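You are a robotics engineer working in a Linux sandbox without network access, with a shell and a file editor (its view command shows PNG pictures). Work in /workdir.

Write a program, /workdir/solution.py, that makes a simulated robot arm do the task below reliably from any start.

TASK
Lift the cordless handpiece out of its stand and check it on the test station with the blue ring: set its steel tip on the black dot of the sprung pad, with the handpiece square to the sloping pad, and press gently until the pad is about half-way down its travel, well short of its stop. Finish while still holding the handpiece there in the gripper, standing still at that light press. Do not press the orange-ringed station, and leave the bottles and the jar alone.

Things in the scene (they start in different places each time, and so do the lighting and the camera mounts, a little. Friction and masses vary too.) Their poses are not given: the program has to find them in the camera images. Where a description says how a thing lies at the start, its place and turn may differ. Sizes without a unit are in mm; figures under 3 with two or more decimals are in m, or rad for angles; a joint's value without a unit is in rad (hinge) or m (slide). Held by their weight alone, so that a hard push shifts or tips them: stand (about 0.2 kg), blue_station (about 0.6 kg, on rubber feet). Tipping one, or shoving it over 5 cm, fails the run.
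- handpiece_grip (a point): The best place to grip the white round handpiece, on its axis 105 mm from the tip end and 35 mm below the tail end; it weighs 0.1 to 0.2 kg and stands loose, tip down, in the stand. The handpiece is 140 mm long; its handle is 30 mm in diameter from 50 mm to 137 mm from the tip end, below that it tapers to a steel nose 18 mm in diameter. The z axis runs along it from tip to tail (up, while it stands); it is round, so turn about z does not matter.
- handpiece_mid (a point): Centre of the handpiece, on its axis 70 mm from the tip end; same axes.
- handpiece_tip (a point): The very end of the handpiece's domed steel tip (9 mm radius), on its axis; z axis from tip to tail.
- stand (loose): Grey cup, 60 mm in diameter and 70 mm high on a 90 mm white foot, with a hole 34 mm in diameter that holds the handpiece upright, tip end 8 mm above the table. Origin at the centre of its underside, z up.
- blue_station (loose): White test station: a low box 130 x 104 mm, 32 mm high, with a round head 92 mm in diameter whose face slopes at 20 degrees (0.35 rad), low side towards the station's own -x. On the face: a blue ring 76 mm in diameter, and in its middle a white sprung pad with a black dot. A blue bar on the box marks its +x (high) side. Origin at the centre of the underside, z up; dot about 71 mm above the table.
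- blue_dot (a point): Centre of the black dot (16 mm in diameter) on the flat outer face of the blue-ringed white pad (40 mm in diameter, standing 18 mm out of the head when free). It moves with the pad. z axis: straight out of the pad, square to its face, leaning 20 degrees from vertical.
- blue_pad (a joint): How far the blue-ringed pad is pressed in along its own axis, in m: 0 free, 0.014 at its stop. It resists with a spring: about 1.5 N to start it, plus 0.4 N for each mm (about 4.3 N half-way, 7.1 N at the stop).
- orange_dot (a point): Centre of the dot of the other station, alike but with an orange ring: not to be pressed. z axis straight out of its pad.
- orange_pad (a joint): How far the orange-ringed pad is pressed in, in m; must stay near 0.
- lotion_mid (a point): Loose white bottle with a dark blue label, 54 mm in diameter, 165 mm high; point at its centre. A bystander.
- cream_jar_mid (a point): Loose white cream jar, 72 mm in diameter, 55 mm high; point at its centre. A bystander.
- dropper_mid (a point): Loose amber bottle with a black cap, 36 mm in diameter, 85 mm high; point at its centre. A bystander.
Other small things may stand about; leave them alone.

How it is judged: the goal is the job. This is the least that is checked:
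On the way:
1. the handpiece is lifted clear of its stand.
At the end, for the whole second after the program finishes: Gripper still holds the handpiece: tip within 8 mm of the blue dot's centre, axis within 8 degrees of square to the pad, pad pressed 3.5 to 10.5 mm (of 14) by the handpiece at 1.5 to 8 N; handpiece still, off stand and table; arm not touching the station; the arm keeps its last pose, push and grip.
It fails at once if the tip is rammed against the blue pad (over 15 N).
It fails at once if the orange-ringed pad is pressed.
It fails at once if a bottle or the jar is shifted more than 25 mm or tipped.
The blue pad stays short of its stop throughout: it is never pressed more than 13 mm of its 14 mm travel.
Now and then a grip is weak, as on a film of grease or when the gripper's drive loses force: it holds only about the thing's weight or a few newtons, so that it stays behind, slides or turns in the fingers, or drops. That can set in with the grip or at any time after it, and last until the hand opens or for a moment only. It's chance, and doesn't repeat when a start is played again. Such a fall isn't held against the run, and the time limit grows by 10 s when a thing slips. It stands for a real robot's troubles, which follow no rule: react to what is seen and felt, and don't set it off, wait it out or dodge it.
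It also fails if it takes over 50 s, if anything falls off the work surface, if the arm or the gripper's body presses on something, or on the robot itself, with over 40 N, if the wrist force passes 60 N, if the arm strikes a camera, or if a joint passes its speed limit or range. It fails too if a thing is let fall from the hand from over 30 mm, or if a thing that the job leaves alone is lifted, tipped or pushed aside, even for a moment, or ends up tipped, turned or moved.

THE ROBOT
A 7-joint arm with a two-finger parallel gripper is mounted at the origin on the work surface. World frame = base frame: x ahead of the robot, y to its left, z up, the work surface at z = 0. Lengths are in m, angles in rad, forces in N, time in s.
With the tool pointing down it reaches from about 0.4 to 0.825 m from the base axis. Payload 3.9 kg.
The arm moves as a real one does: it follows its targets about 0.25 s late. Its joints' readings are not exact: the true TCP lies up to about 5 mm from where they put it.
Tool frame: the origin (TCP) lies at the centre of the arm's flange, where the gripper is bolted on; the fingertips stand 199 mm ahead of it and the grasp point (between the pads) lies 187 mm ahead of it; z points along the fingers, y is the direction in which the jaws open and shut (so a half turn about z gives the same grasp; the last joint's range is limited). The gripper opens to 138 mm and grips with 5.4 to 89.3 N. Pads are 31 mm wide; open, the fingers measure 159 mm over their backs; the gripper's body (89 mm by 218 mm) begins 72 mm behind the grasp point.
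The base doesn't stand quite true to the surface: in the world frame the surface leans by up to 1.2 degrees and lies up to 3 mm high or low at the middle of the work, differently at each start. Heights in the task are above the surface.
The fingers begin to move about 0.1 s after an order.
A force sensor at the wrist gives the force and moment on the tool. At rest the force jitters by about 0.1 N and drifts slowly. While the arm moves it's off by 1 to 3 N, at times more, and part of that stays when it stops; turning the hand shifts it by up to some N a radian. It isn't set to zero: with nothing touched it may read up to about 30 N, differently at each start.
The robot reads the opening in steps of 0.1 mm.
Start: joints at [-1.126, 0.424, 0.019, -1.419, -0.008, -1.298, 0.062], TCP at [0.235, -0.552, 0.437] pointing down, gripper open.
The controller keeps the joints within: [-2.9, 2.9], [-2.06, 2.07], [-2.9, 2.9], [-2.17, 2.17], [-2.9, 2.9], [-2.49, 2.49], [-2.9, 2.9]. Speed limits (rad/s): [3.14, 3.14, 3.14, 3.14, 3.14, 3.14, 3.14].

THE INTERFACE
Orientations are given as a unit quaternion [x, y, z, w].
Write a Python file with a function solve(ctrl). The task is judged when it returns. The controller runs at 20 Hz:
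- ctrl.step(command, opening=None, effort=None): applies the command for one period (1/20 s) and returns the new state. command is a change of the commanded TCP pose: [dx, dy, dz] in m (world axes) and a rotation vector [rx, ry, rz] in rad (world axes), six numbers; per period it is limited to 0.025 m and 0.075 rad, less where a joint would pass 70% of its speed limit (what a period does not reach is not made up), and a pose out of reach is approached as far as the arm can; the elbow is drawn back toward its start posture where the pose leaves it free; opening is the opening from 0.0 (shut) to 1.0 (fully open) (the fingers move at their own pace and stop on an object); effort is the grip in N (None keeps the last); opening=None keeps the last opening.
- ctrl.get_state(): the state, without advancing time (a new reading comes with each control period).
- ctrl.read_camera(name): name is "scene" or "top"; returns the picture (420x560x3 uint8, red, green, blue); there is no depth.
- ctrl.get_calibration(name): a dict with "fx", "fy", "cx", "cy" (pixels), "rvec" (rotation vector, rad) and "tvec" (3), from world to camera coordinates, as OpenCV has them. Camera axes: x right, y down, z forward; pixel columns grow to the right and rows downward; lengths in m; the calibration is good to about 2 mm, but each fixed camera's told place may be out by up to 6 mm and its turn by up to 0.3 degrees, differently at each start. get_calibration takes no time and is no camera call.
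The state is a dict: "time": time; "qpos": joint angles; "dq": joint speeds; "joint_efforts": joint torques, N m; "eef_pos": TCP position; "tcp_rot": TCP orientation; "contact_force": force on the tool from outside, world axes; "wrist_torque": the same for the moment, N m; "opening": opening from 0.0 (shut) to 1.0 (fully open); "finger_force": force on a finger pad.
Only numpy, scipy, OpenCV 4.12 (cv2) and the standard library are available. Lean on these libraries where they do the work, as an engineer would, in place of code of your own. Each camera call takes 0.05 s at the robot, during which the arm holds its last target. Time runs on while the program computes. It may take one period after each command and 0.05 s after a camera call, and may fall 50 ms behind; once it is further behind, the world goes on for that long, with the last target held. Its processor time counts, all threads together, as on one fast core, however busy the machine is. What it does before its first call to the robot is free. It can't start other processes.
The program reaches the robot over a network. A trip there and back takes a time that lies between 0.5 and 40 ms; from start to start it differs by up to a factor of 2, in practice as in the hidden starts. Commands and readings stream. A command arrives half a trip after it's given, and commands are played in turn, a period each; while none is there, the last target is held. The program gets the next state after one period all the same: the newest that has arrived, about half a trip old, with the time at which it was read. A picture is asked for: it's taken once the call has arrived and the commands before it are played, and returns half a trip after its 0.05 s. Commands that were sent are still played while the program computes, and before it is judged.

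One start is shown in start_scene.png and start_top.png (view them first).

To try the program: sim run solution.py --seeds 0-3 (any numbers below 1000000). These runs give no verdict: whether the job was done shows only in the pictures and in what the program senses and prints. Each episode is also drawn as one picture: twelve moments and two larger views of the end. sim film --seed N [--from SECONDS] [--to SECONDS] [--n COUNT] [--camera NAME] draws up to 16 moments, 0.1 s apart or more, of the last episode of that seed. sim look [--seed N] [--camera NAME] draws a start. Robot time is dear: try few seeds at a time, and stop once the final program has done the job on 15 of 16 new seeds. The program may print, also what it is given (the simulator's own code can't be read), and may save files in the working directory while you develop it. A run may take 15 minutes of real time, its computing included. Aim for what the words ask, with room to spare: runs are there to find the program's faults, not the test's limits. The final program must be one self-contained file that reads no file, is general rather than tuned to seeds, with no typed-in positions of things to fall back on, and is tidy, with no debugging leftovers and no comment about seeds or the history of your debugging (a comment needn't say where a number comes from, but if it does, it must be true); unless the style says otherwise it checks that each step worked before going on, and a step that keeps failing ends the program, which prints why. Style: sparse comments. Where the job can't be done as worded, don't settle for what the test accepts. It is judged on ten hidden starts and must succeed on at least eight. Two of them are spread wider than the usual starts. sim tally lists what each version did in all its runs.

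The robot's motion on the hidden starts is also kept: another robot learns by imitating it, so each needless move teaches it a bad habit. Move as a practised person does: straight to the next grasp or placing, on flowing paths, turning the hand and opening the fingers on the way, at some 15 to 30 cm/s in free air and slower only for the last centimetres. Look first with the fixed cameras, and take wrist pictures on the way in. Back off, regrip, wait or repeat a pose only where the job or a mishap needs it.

View /workdir/start_scene.png

View /workdir/start_top.png

```bash
cd /workdir; ls -la; sim --help; nproc; python3 -c "import sys,cv2,scipy,numpy;print(sys.version,cv2.__version__,scipy.__version__,numpy.__version__)"
```

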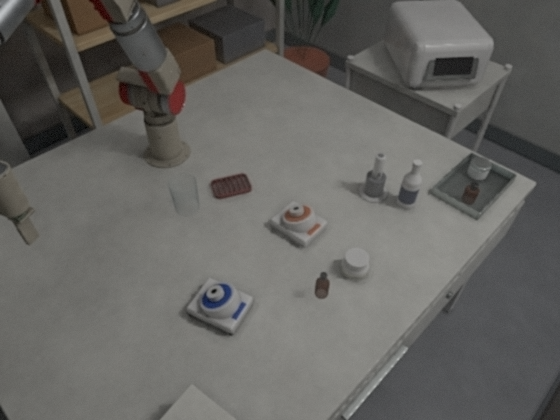

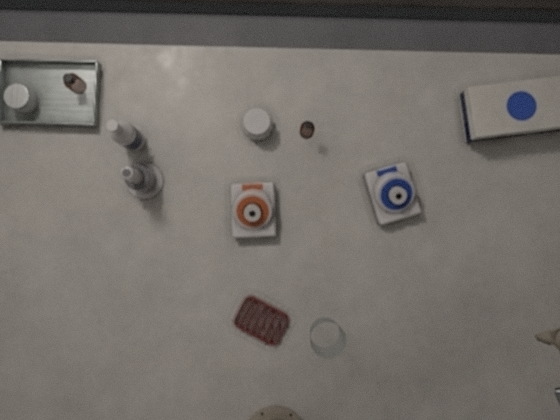

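```text
total 584
drwxr-xr-x  3 agent agent   4096 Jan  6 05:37 .
drwxr-xr-x 23 root  root    4096 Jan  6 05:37 ..
drwxr-xr-x  2 agent agent   4096 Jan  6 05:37 pics
-rw-r--r--  1 agent agent 287096 Jan  1  1970 start_scene.png
-rw-r--r--  1 agent agent 293468 Jan  1  1970 start_top.png
usage: sim [-h] {run,look,film,tally} ...

positional arguments:
  {run,look,film,tally}

options:
  -h, --help            show this help message and exit
4
3.13.15 (main, Aug  5 2026, 12:25:43) [GCC 15.3.0] 4.12.0 1.16.1 2.3.5
```

```bash
cd /workdir; sim run --help; sim look --help; sim film --help; sim tally; ls pics; sim look --seed 1
```

```text
usage: sim run [-h] [--seeds SEEDS] [--film] program

positional arguments:
  program

options:
  -h, --help     show this help message and exit
  --seeds SEEDS
  --film
usage: sim look [-h] [--seed SEED] [--camera CAMERA]

options:
  -h, --help       show this help message and exit
  --seed SEED
  --camera CAMERA
usage: sim film [-h] [--seed SEED] [--from START] [--to STOP] [--n N]
                [--camera CAMERA]

options:
  -h, --help       show this help message and exit
  --seed SEED
  --from START
  --to STOP
  --n N
  --camera CAMERA
no runs yet
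picture: /workdir/pics/look_1.png
```

View /workdir/pics/look_1.png

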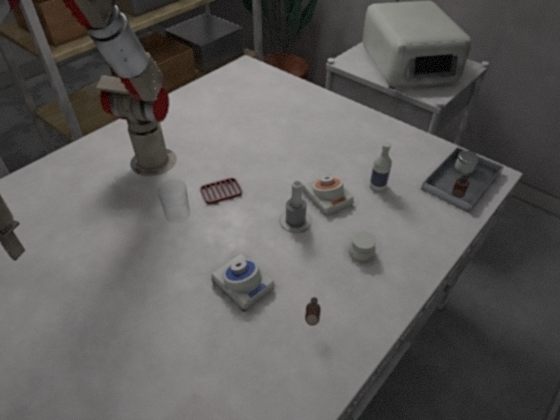

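```bash
cd /workdir; mkdir -p data; cat > capture.py <<'E'
import numpy as np, pickle, time, os
def solve(ctrl):
    d={'state':ctrl.get_state()}
    for n in ('scene','top'):
        d[n]=[ctrl.read_camera(n) for _ in range(4)]
        d[n+'_cal']=ctrl.get_calibration(n)
    print(d['state'], d['scene_cal'], d['top_cal'], ctrl.get_state()['time'])
    fn='/workdir/data/cap_%d.pkl'%time.time_ns()
    pickle.dump(d,open(fn,'wb')); print(fn)
E
time sim run capture.py --seeds 0-3; ls data pics
```

```text
seed 0: ran (1.94 s)
  peaks (forces smoothed over 0.04 s; joint_speed as a share of its limit): {'wrist_N': 2.78, 'joint_speed': 0.01}
  printed:
    {'time': 0.0, 'qpos': array([-1.12213023,  0.43330306,  0.02620742, -1.42766249, -0.00538787,
           -1.29528323,  0.05848257]), 'dq': array([ 0.00895373, -0.0336228 , -0.00592763,  0.03894426, -0.00756322,
           -0.01753207,  0.00108812]), 'joint_efforts': array([ -0.95958089, -27.75855997,  -1.15676673,  12.1912587 ,
            -0.97149495,  -0.07579191,   0.06083151]), 'eef_pos': array([ 0.24094543, -0.54996013,  0.42828598]), 'tcp_rot': array([ 0.83773809, -0.54601622, -0.00485128, -0.00613521]), 'contact_force': array([  7.15203386,  13.69398292, -22.93408908]), 'wrist_torque': array([ 0.42388573, -0.02972845,  0.11203702]), 'finger_force': 0.0, 'opening': 1.0000436109899693} {'fx': 448.6947619398976, 'fy': 448.6947619398976, 'cx': 280.18065283643057, 'cy': 219.26012417535736, 'rvec': array([ 2.26470939,  0.86894341, -0.32709045]), 'tvec': array([-0.41250574, -0.20994748,  1.50887998])} {'fx': 505.9044205546362, 'fy': 505.9044205546362, 'cx': 280.3720848511853, 'cy': 211.07777404166012, 'rvec': array([ 2.15808427, -2.1749717 ,  0.0978433 ]), 'tvec': array([-0.00743082,  0.56955936,  1.17979992])} 0.625
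    /workdir/data/cap_1799213896330585147.pkl
seed 1: ran (2.02 s)
  peaks (forces smoothed over 0.04 s; joint_speed as a share of its limit): {'wrist_N': 2.72, 'joint_speed': 0.02}
  printed:
    {'time': 0.0, 'qpos': array([-1.13111675,  0.4332607 ,  0.02578477, -1.42747292, -0.00362085,
           -1.29689355,  0.06449137]), 'dq': array([ 0.00191705, -0.03728933,  0.00072691,  0.01763738, -0.00140654,
            0.01778538, -0.00047878]), 'joint_efforts': array([  0.50499034, -27.94149302,  -1.19130241,  12.07815044,
            -0.7297967 ,  -0.18530329,   0.06383364]), 'eef_pos': array([ 0.23592633, -0.55185703,  0.4283353 ]), 'tcp_rot': array([ 0.83337305, -0.55264151, -0.00506348, -0.00714633]), 'contact_force': array([  2.02483202, -13.09211007,  -5.9148697 ]), 'wrist_torque': array([ 0.03119473, -0.01100713,  0.01412689]), 'finger_force': 0.0, 'opening': 1.0000436109899693} {'fx': 448.6947619398976, 'fy': 448.6947619398976, 'cx': 280.18065283643057, 'cy': 219.26012417535736, 'rvec': array([ 2.2435004 ,  0.83188259, -0.34874649]), 'tvec': array([-0.42539528, -0.19115612,  1.497723  ])} {'fx': 505.9044205546362, 'fy': 505.9044205546362, 'cx': 280.3720848511853, 'cy': 211.07777404166012, 'rvec': array([ 2.15187045, -2.19575678,  0.09978525]), 'tvec': array([0.01468106, 0.56599256, 1.20336317])} 0.7
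    /workdir/data/cap_1799213895562932653.pkl
seed 2: ran (2.02 s)
  peaks (forces smoothed over 0.04 s; joint_speed as a share of its limit): {'wrist_N': 2.81, 'joint_speed': 0.01}
  printed:
    {'time': 0.0, 'qpos': array([-1.12188202,  0.4332797 ,  0.02607004, -1.42768767, -0.00572204,
           -1.29499584,  0.06532126]), 'dq': array([ 0.01966301, -0.03441282, -0.00506252,  0.03121883, -0.01220999,
           -0.00416109, -0.0001111 ]), 'joint_efforts': array([-1.14422045e+00, -2.76668461e+01, -1.93474018e+00,  1.22485748e+01,
           -8.34106948e-01, -7.34157580e-02, -1.74125538e-04]), 'eef_pos': array([ 0.24099448, -0.54996973,  0.42830766]), 'tcp_rot': array([ 0.83592671, -0.54878819, -0.00484238, -0.00588328]), 'contact_force': array([ -0.535206  ,  -4.95829373, -19.69132503]), 'wrist_torque': array([ 0.13373884, -0.2857176 ,  0.06663775]), 'finger_force': 0.0, 'opening': 1.0000436109899693} {'fx': 448.6947619398976, 'fy': 448.6947619398976, 'cx': 280.18065283643057, 'cy': 219.26012417535736, 'rvec': array([ 2.27050312,  0.8673718 , -0.34157138]), 'tvec': array([-0.41228434, -0.22762804,  1.50529424])} {'fx': 505.9044205546362, 'fy': 505.9044205546362, 'cx': 280.3720848511853, 'cy': 211.07777404166012, 'rvec': array([ 2.18790468, -2.15496977,  0.12977408]), 'tvec': array([-0.02004472,  0.5712763 ,  1.19853941])} 0.7
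    /workdir/data/cap_1799213896325911788.pkl
seed 3: ran (2.02 s)
  peaks (forces smoothed over 0.04 s; joint_speed as a share of its limit): {'wrist_N': 1.36, 'joint_speed': 0.01}
  printed:
    {'time': 0.0, 'qpos': array([-1.12134946,  0.42437072,  0.02636742, -1.41979146, -0.00526643,
           -1.29473668,  0.0584863 ]), 'dq': array([ 0.00473732, -0.00013716,  0.00494305,  0.00038414,  0.00647366,
            0.00078234,  0.01082689]), 'joint_efforts': array([ -1.44369168, -42.24602643,  -1.9872898 ,  19.35977736,
            -0.80902757,  -0.07370527,   0.06775893]), 'eef_pos': array([ 0.24161833, -0.55002869,  0.43670066]), 'tcp_rot': array([ 0.83799132, -0.54567406,  0.00266537, -0.00180885]), 'contact_force': array([6.47495699, 0.01141526, 0.67782814]), 'wrist_torque': array([-0.00828851, -0.08793473,  0.04621668]), 'finger_force': 0.0, 'opening': 1.0000436109899693} {'fx': 448.6947619398976, 'fy': 448.6947619398976, 'cx': 280.18065283643057, 'cy': 219.26012417535736, 'rvec': array([ 2.27538545,  0.88173651, -0.31639787]), 'tvec': array([-0.40951307, -0.24084912,  1.50339965])} {'fx': 505.9044205546362, 'fy': 505.9044205546362, 'cx': 280.3720848511853, 'cy': 211.07777404166012, 'rvec': array([ 2.19097386, -2.14125894,  0.08584605]), 'tvec': array([0.00221427, 0.54716459, 1.20431403])} 0.7
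    /workdir/data/cap_1799213896331013157.pkl
4 run
data:
cap_1799213895562932653.pkl
cap_1799213896325911788.pkl
cap_1799213896330585147.pkl
cap_1799213896331013157.pkl

pics:
look_1.png

real	0m5.108s
user	0m0.027s
sys	0m0.004s
```

```bash
cd /workdir; mv data/cap_1799213896330585147.pkl data/s0.pkl; mv data/cap_1799213895562932653.pkl data/s1.pkl; mv data/cap_1799213896325911788.pkl data/s2.pkl; mv data/cap_1799213896331013157.pkl data/s3.pkl
sed -i "s/^    print(d\['state'\].*//" capture.py
cat > rename.py <<'E'
import sys,re,os
s=None
for l in sys.stdin:
    print(l,end='')
    m=re.match(r'seed (\d+)',l)
    if m: s=m.group(1)
    m=re.search(r'(/workdir/data/(\w+?)_\d+\.pkl)',l)
    if m: os.rename(m.group(1),'/workdir/data/%s%s.pkl'%({'cap':'s'}.get(m.group(2),m.group(2)),s))
E
sim run capture.py --seeds 4-15 | python3 rename.py | grep -c ran; ls data pics
cat > mont.py <<'E'
import pickle,numpy as np,cv2
for n in ('scene','top'):
  for k in range(2):
    ims=[]
    for s in range(8*k,8*k+8):
        d=pickle.load(open(f'data/s{s}.pkl','rb')); im=np.mean(d[n],0)
        im=np.clip(im*170/np.median(im[150:300,150:400]),0,255).astype(np.uint8)[...,::-1].copy()
        cv2.putText(im,str(s),(5,20),0,.7,(0,255,255),2); ims.append(im)
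    ims.append(ims[0]*0)
    cv2.imwrite(f'pics/m_{n}{k}.png',np.vstack([np.hstack(ims[i:i+3]) for i in (0,3,6)]))
E
python3 mont.py
```

View /workdir/pics/m_scene0.png

View /workdir/pics/m_top0.png

View /workdir/pics/m_scene1.png

View /workdir/pics/m_top1.png

```text
12
data:
s0.pkl
s1.pkl
s10.pkl
s11.pkl
s12.pkl
s13.pkl
s14.pkl
s15.pkl
s2.pkl
s3.pkl
s4.pkl
s5.pkl
s6.pkl
s7.pkl
s8.pkl
s9.pkl

pics:
look_1.png
```

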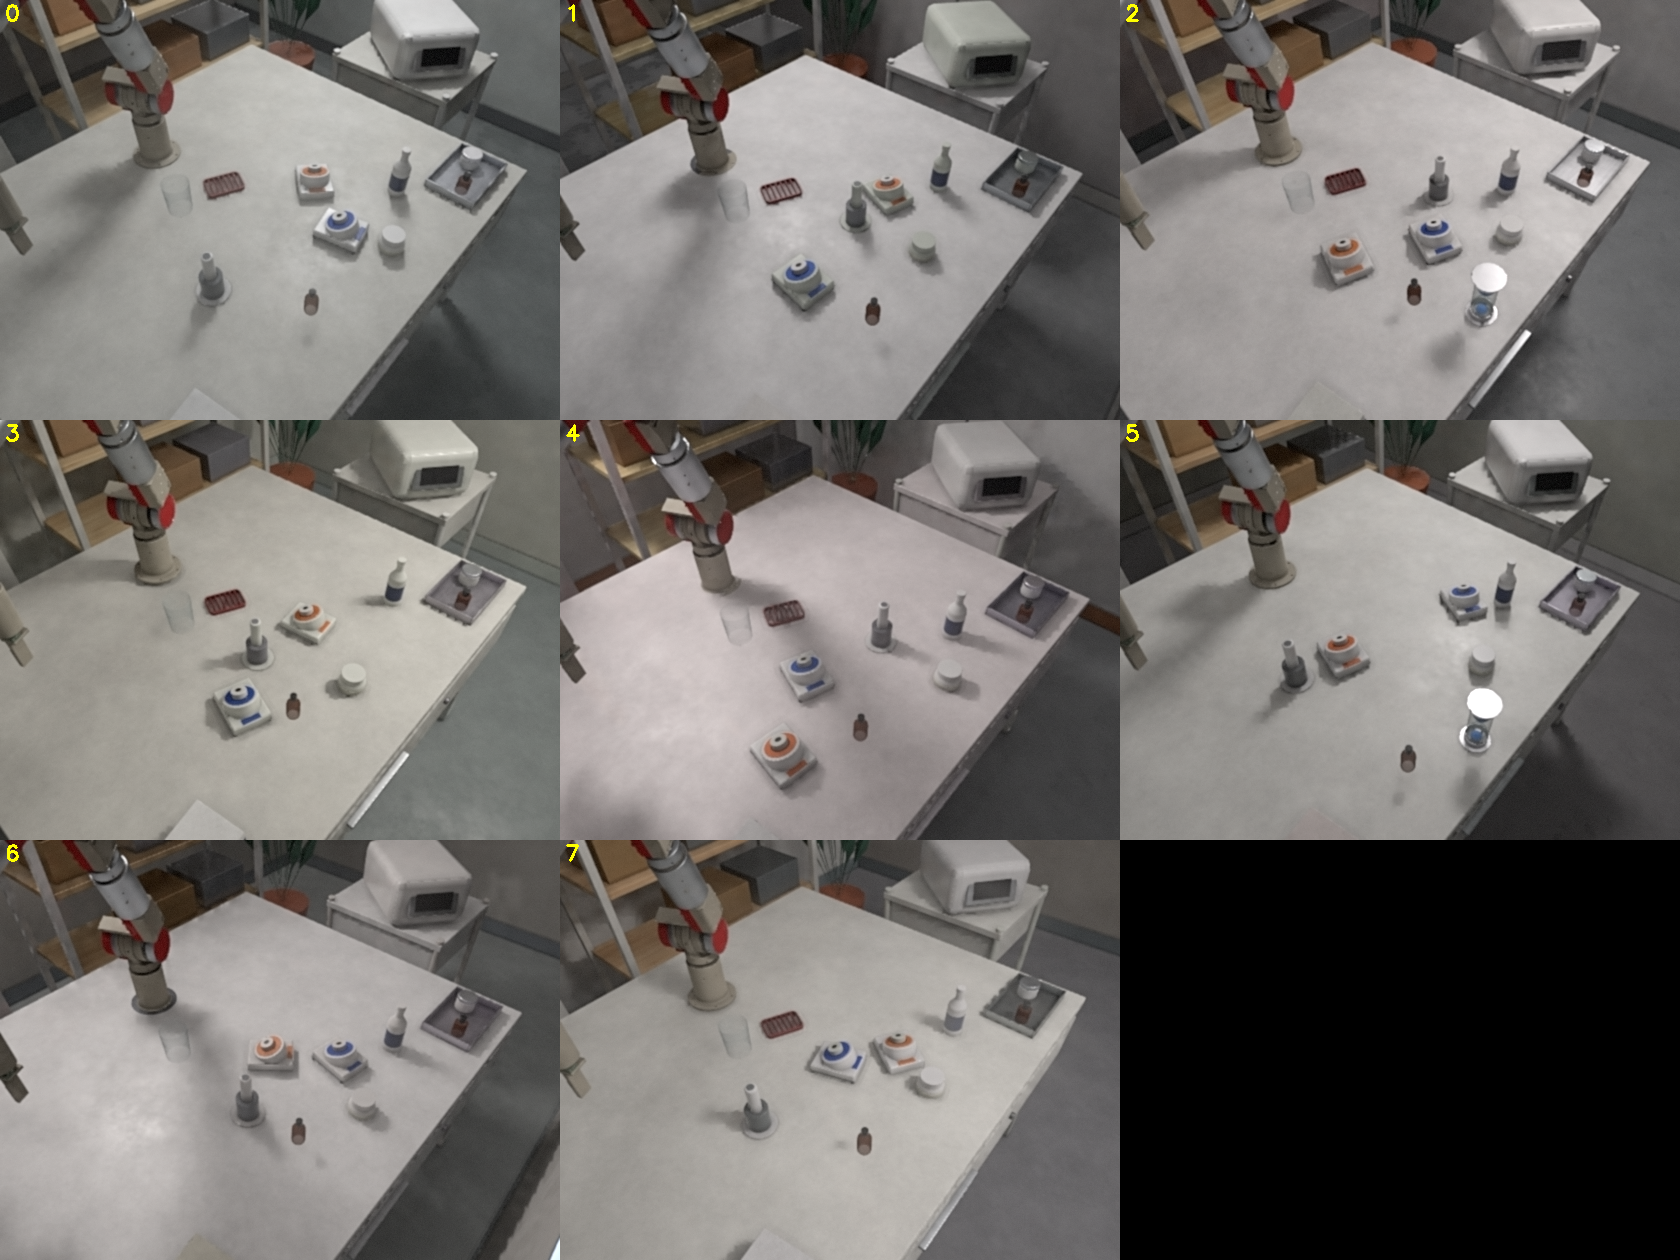

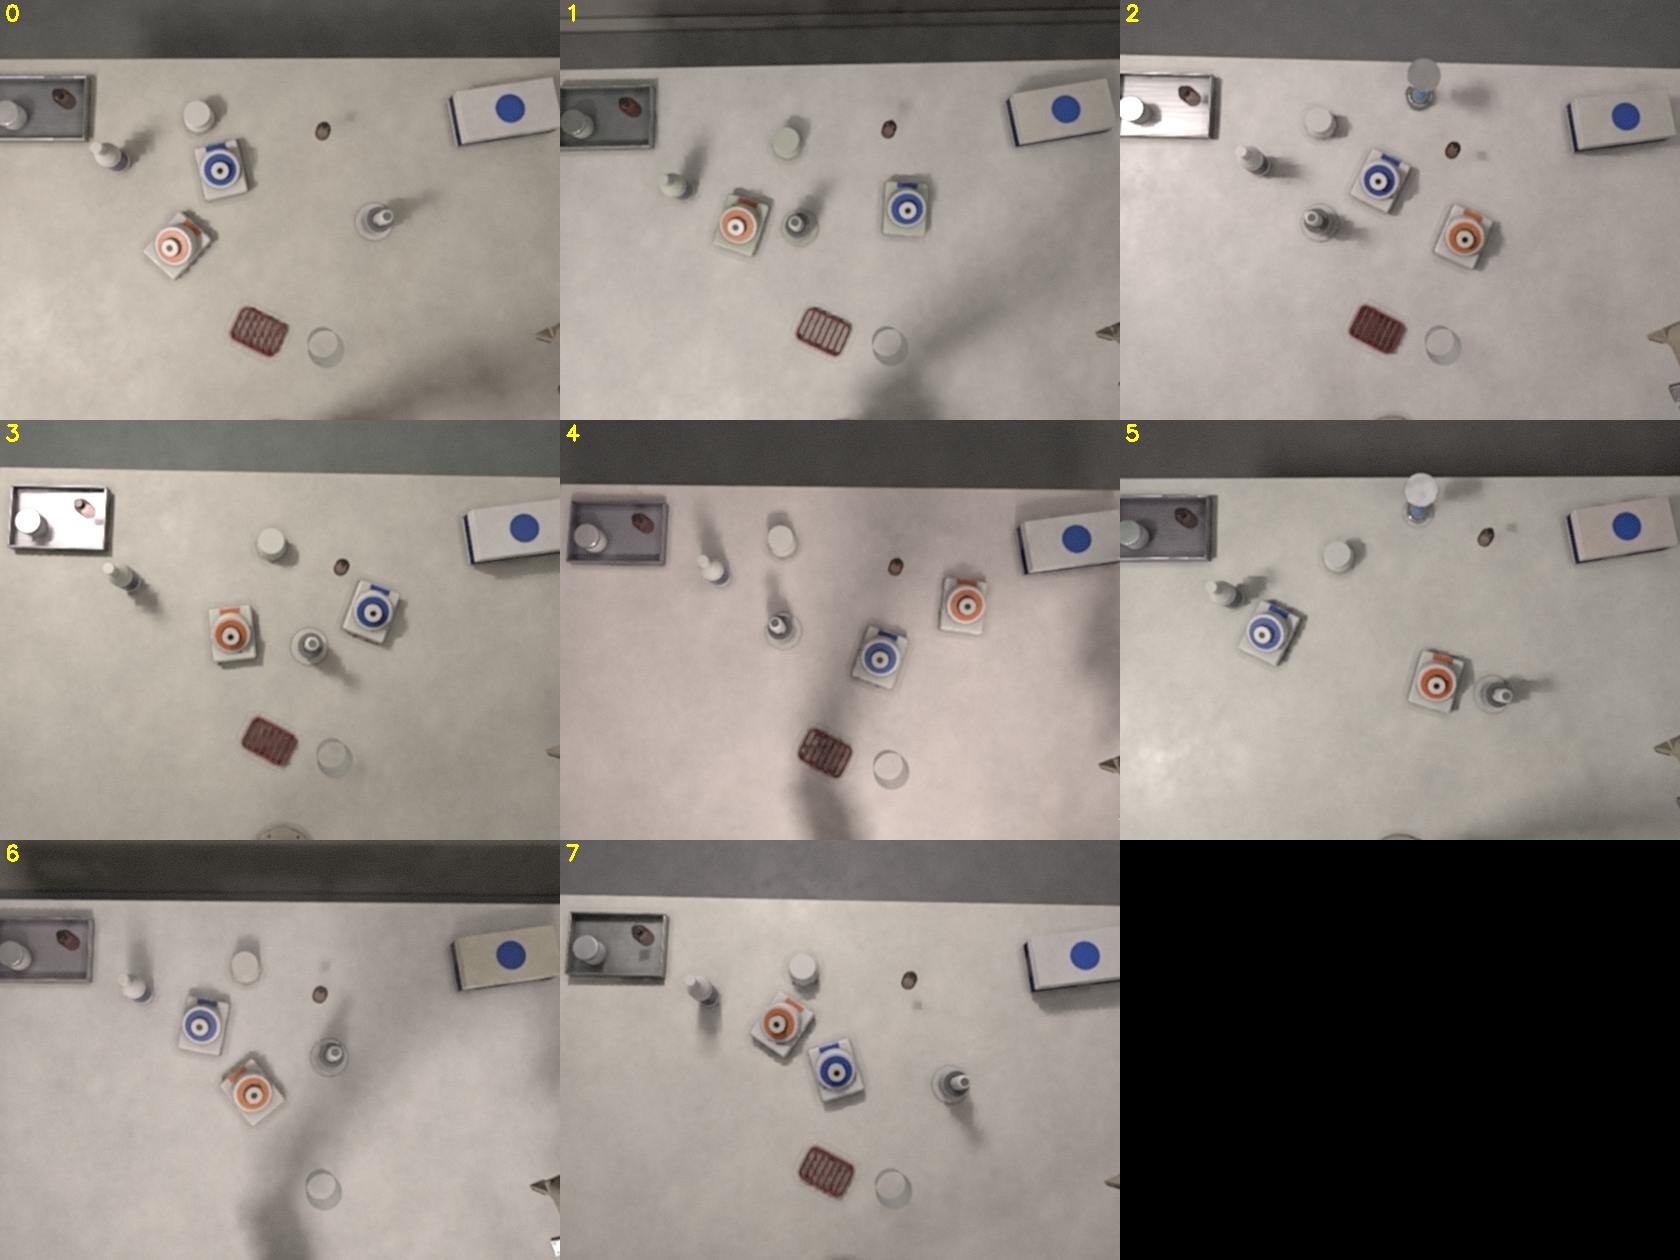

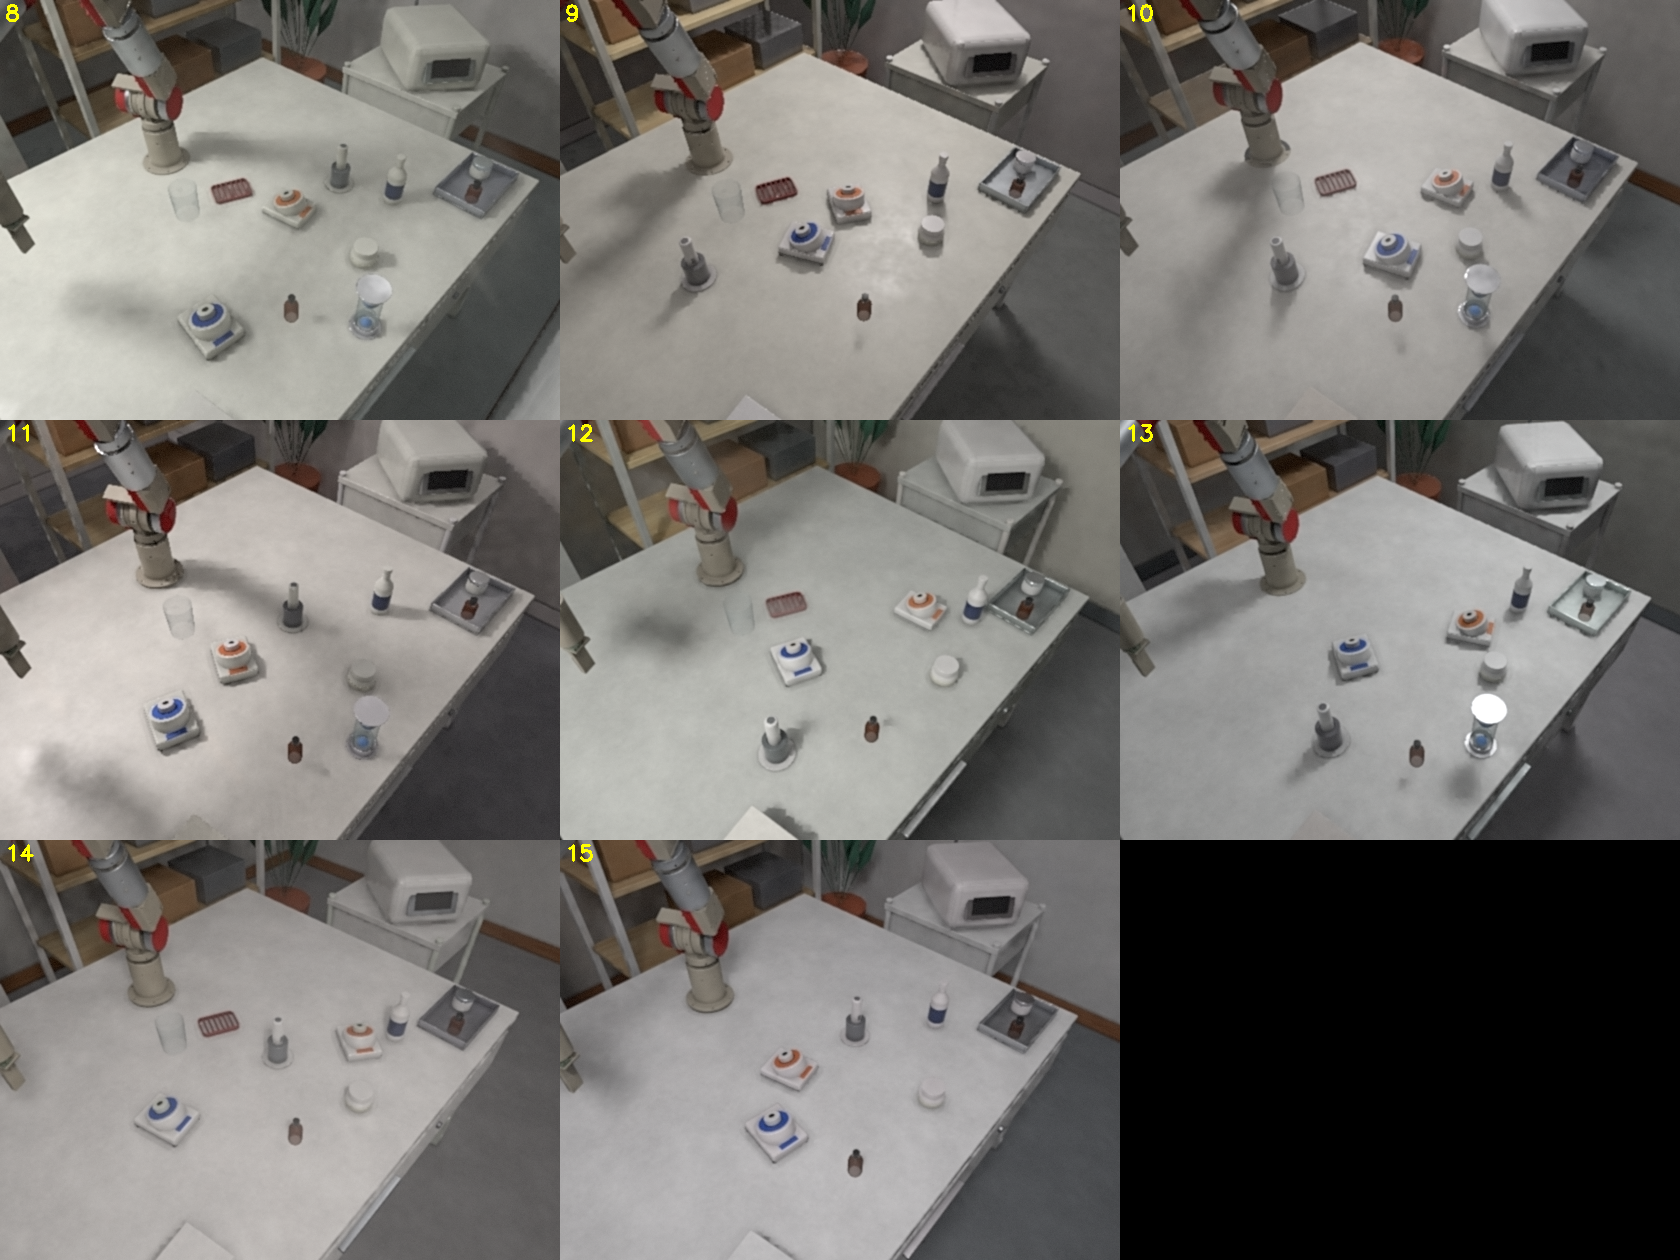

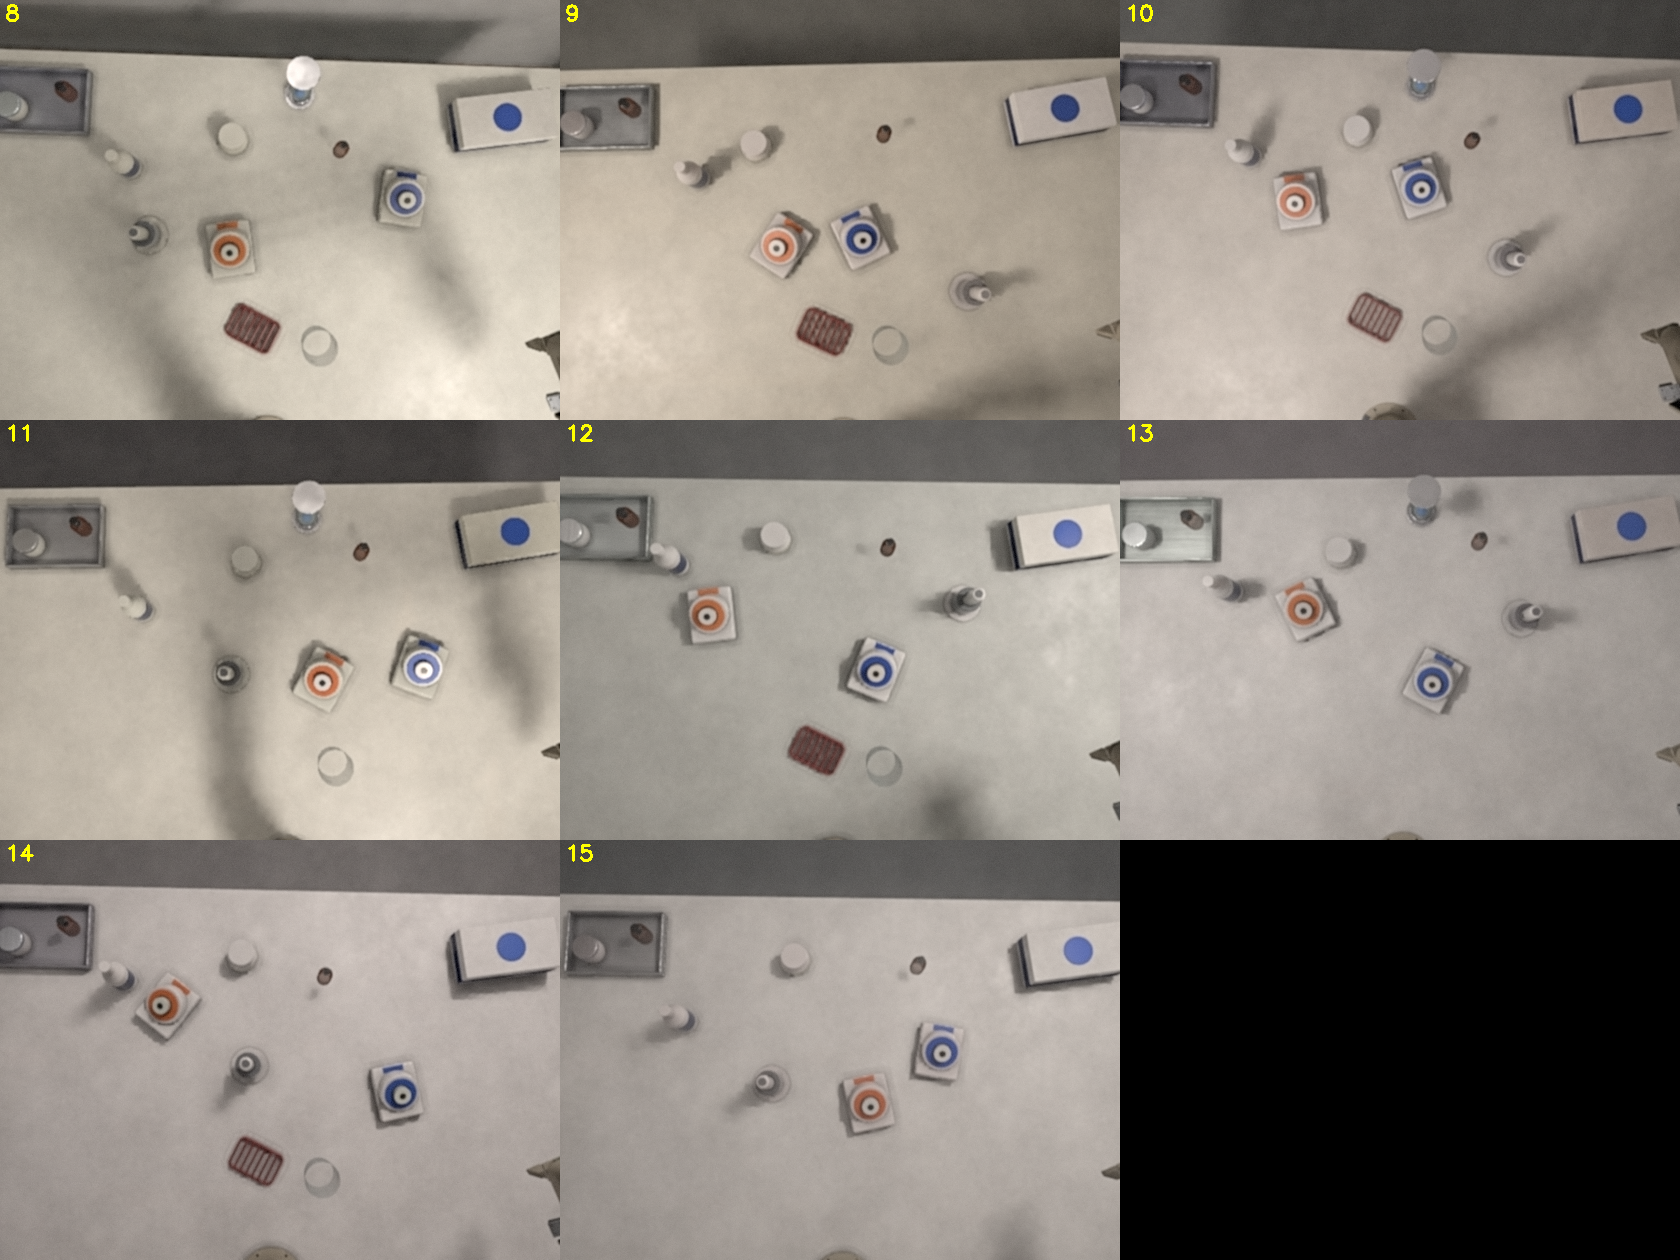

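```bash
cd /workdir; cat > zoom.py <<'E'
import pickle,numpy as np,cv2
pts={0:[(210,280),(376,220),(340,228),(220,170)],3:[(256,225),(310,226),(241,285),(372,193)],12:[(214,325),(405,182),(237,240),(315,250)],8:[(340,170),(146,235),(210,325),(403,197)]}
rows=[]
for s,p in pts.items():
    d=pickle.load(open(f'data/s{s}.pkl','rb'));r=[]
    for n,(u,v) in zip(['scene','top']*2,p):
        im=np.mean(d[n],0); im=np.clip(im*170/np.median(im[150:300,150:400]),0,255).astype(np.uint8)[...,::-1]
        r.append(cv2.resize(im[v-40:v+40,u-40:u+40],None,fx=5,fy=5,interpolation=cv2.INTER_CUBIC))
    rows.append(np.hstack(r))
    for n in ('scene','top'):
        c=d[n+'_cal'];R=cv2.Rodrigues(c['rvec'])[0];print(n,-R.T@c['tvec'],np.std(d[n],0,ddof=1).mean(),np.median(d[n]))
cv2.imwrite('pics/z.png',np.vstack(rows))
E
python3 zoom.py
```

View /workdir/pics/z.png

```text
scene [ 1.08414593 -0.60597927  0.97384518] 1.6444999978556798 104.0
top [ 0.45014317 -0.0218703   1.23015192] 2.1932613155940173 118.0
scene [ 1.0831271  -0.60995362  0.9699031 ] 1.5262745825258177 106.0
top [ 0.43180653 -0.00465738  1.25031504] 2.114140981196506 114.0
scene [ 1.0774206  -0.57991675  0.98755567] 1.5746785489804396 109.0
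top [0.43548086 0.02091299 1.24152382] 2.180163483984277 114.0
scene [ 1.12361705 -0.5943257   0.93547189] 1.6676858605332787 109.0
top [0.47282922 0.01293211 1.24486807] 2.2596146549669234 111.0
```

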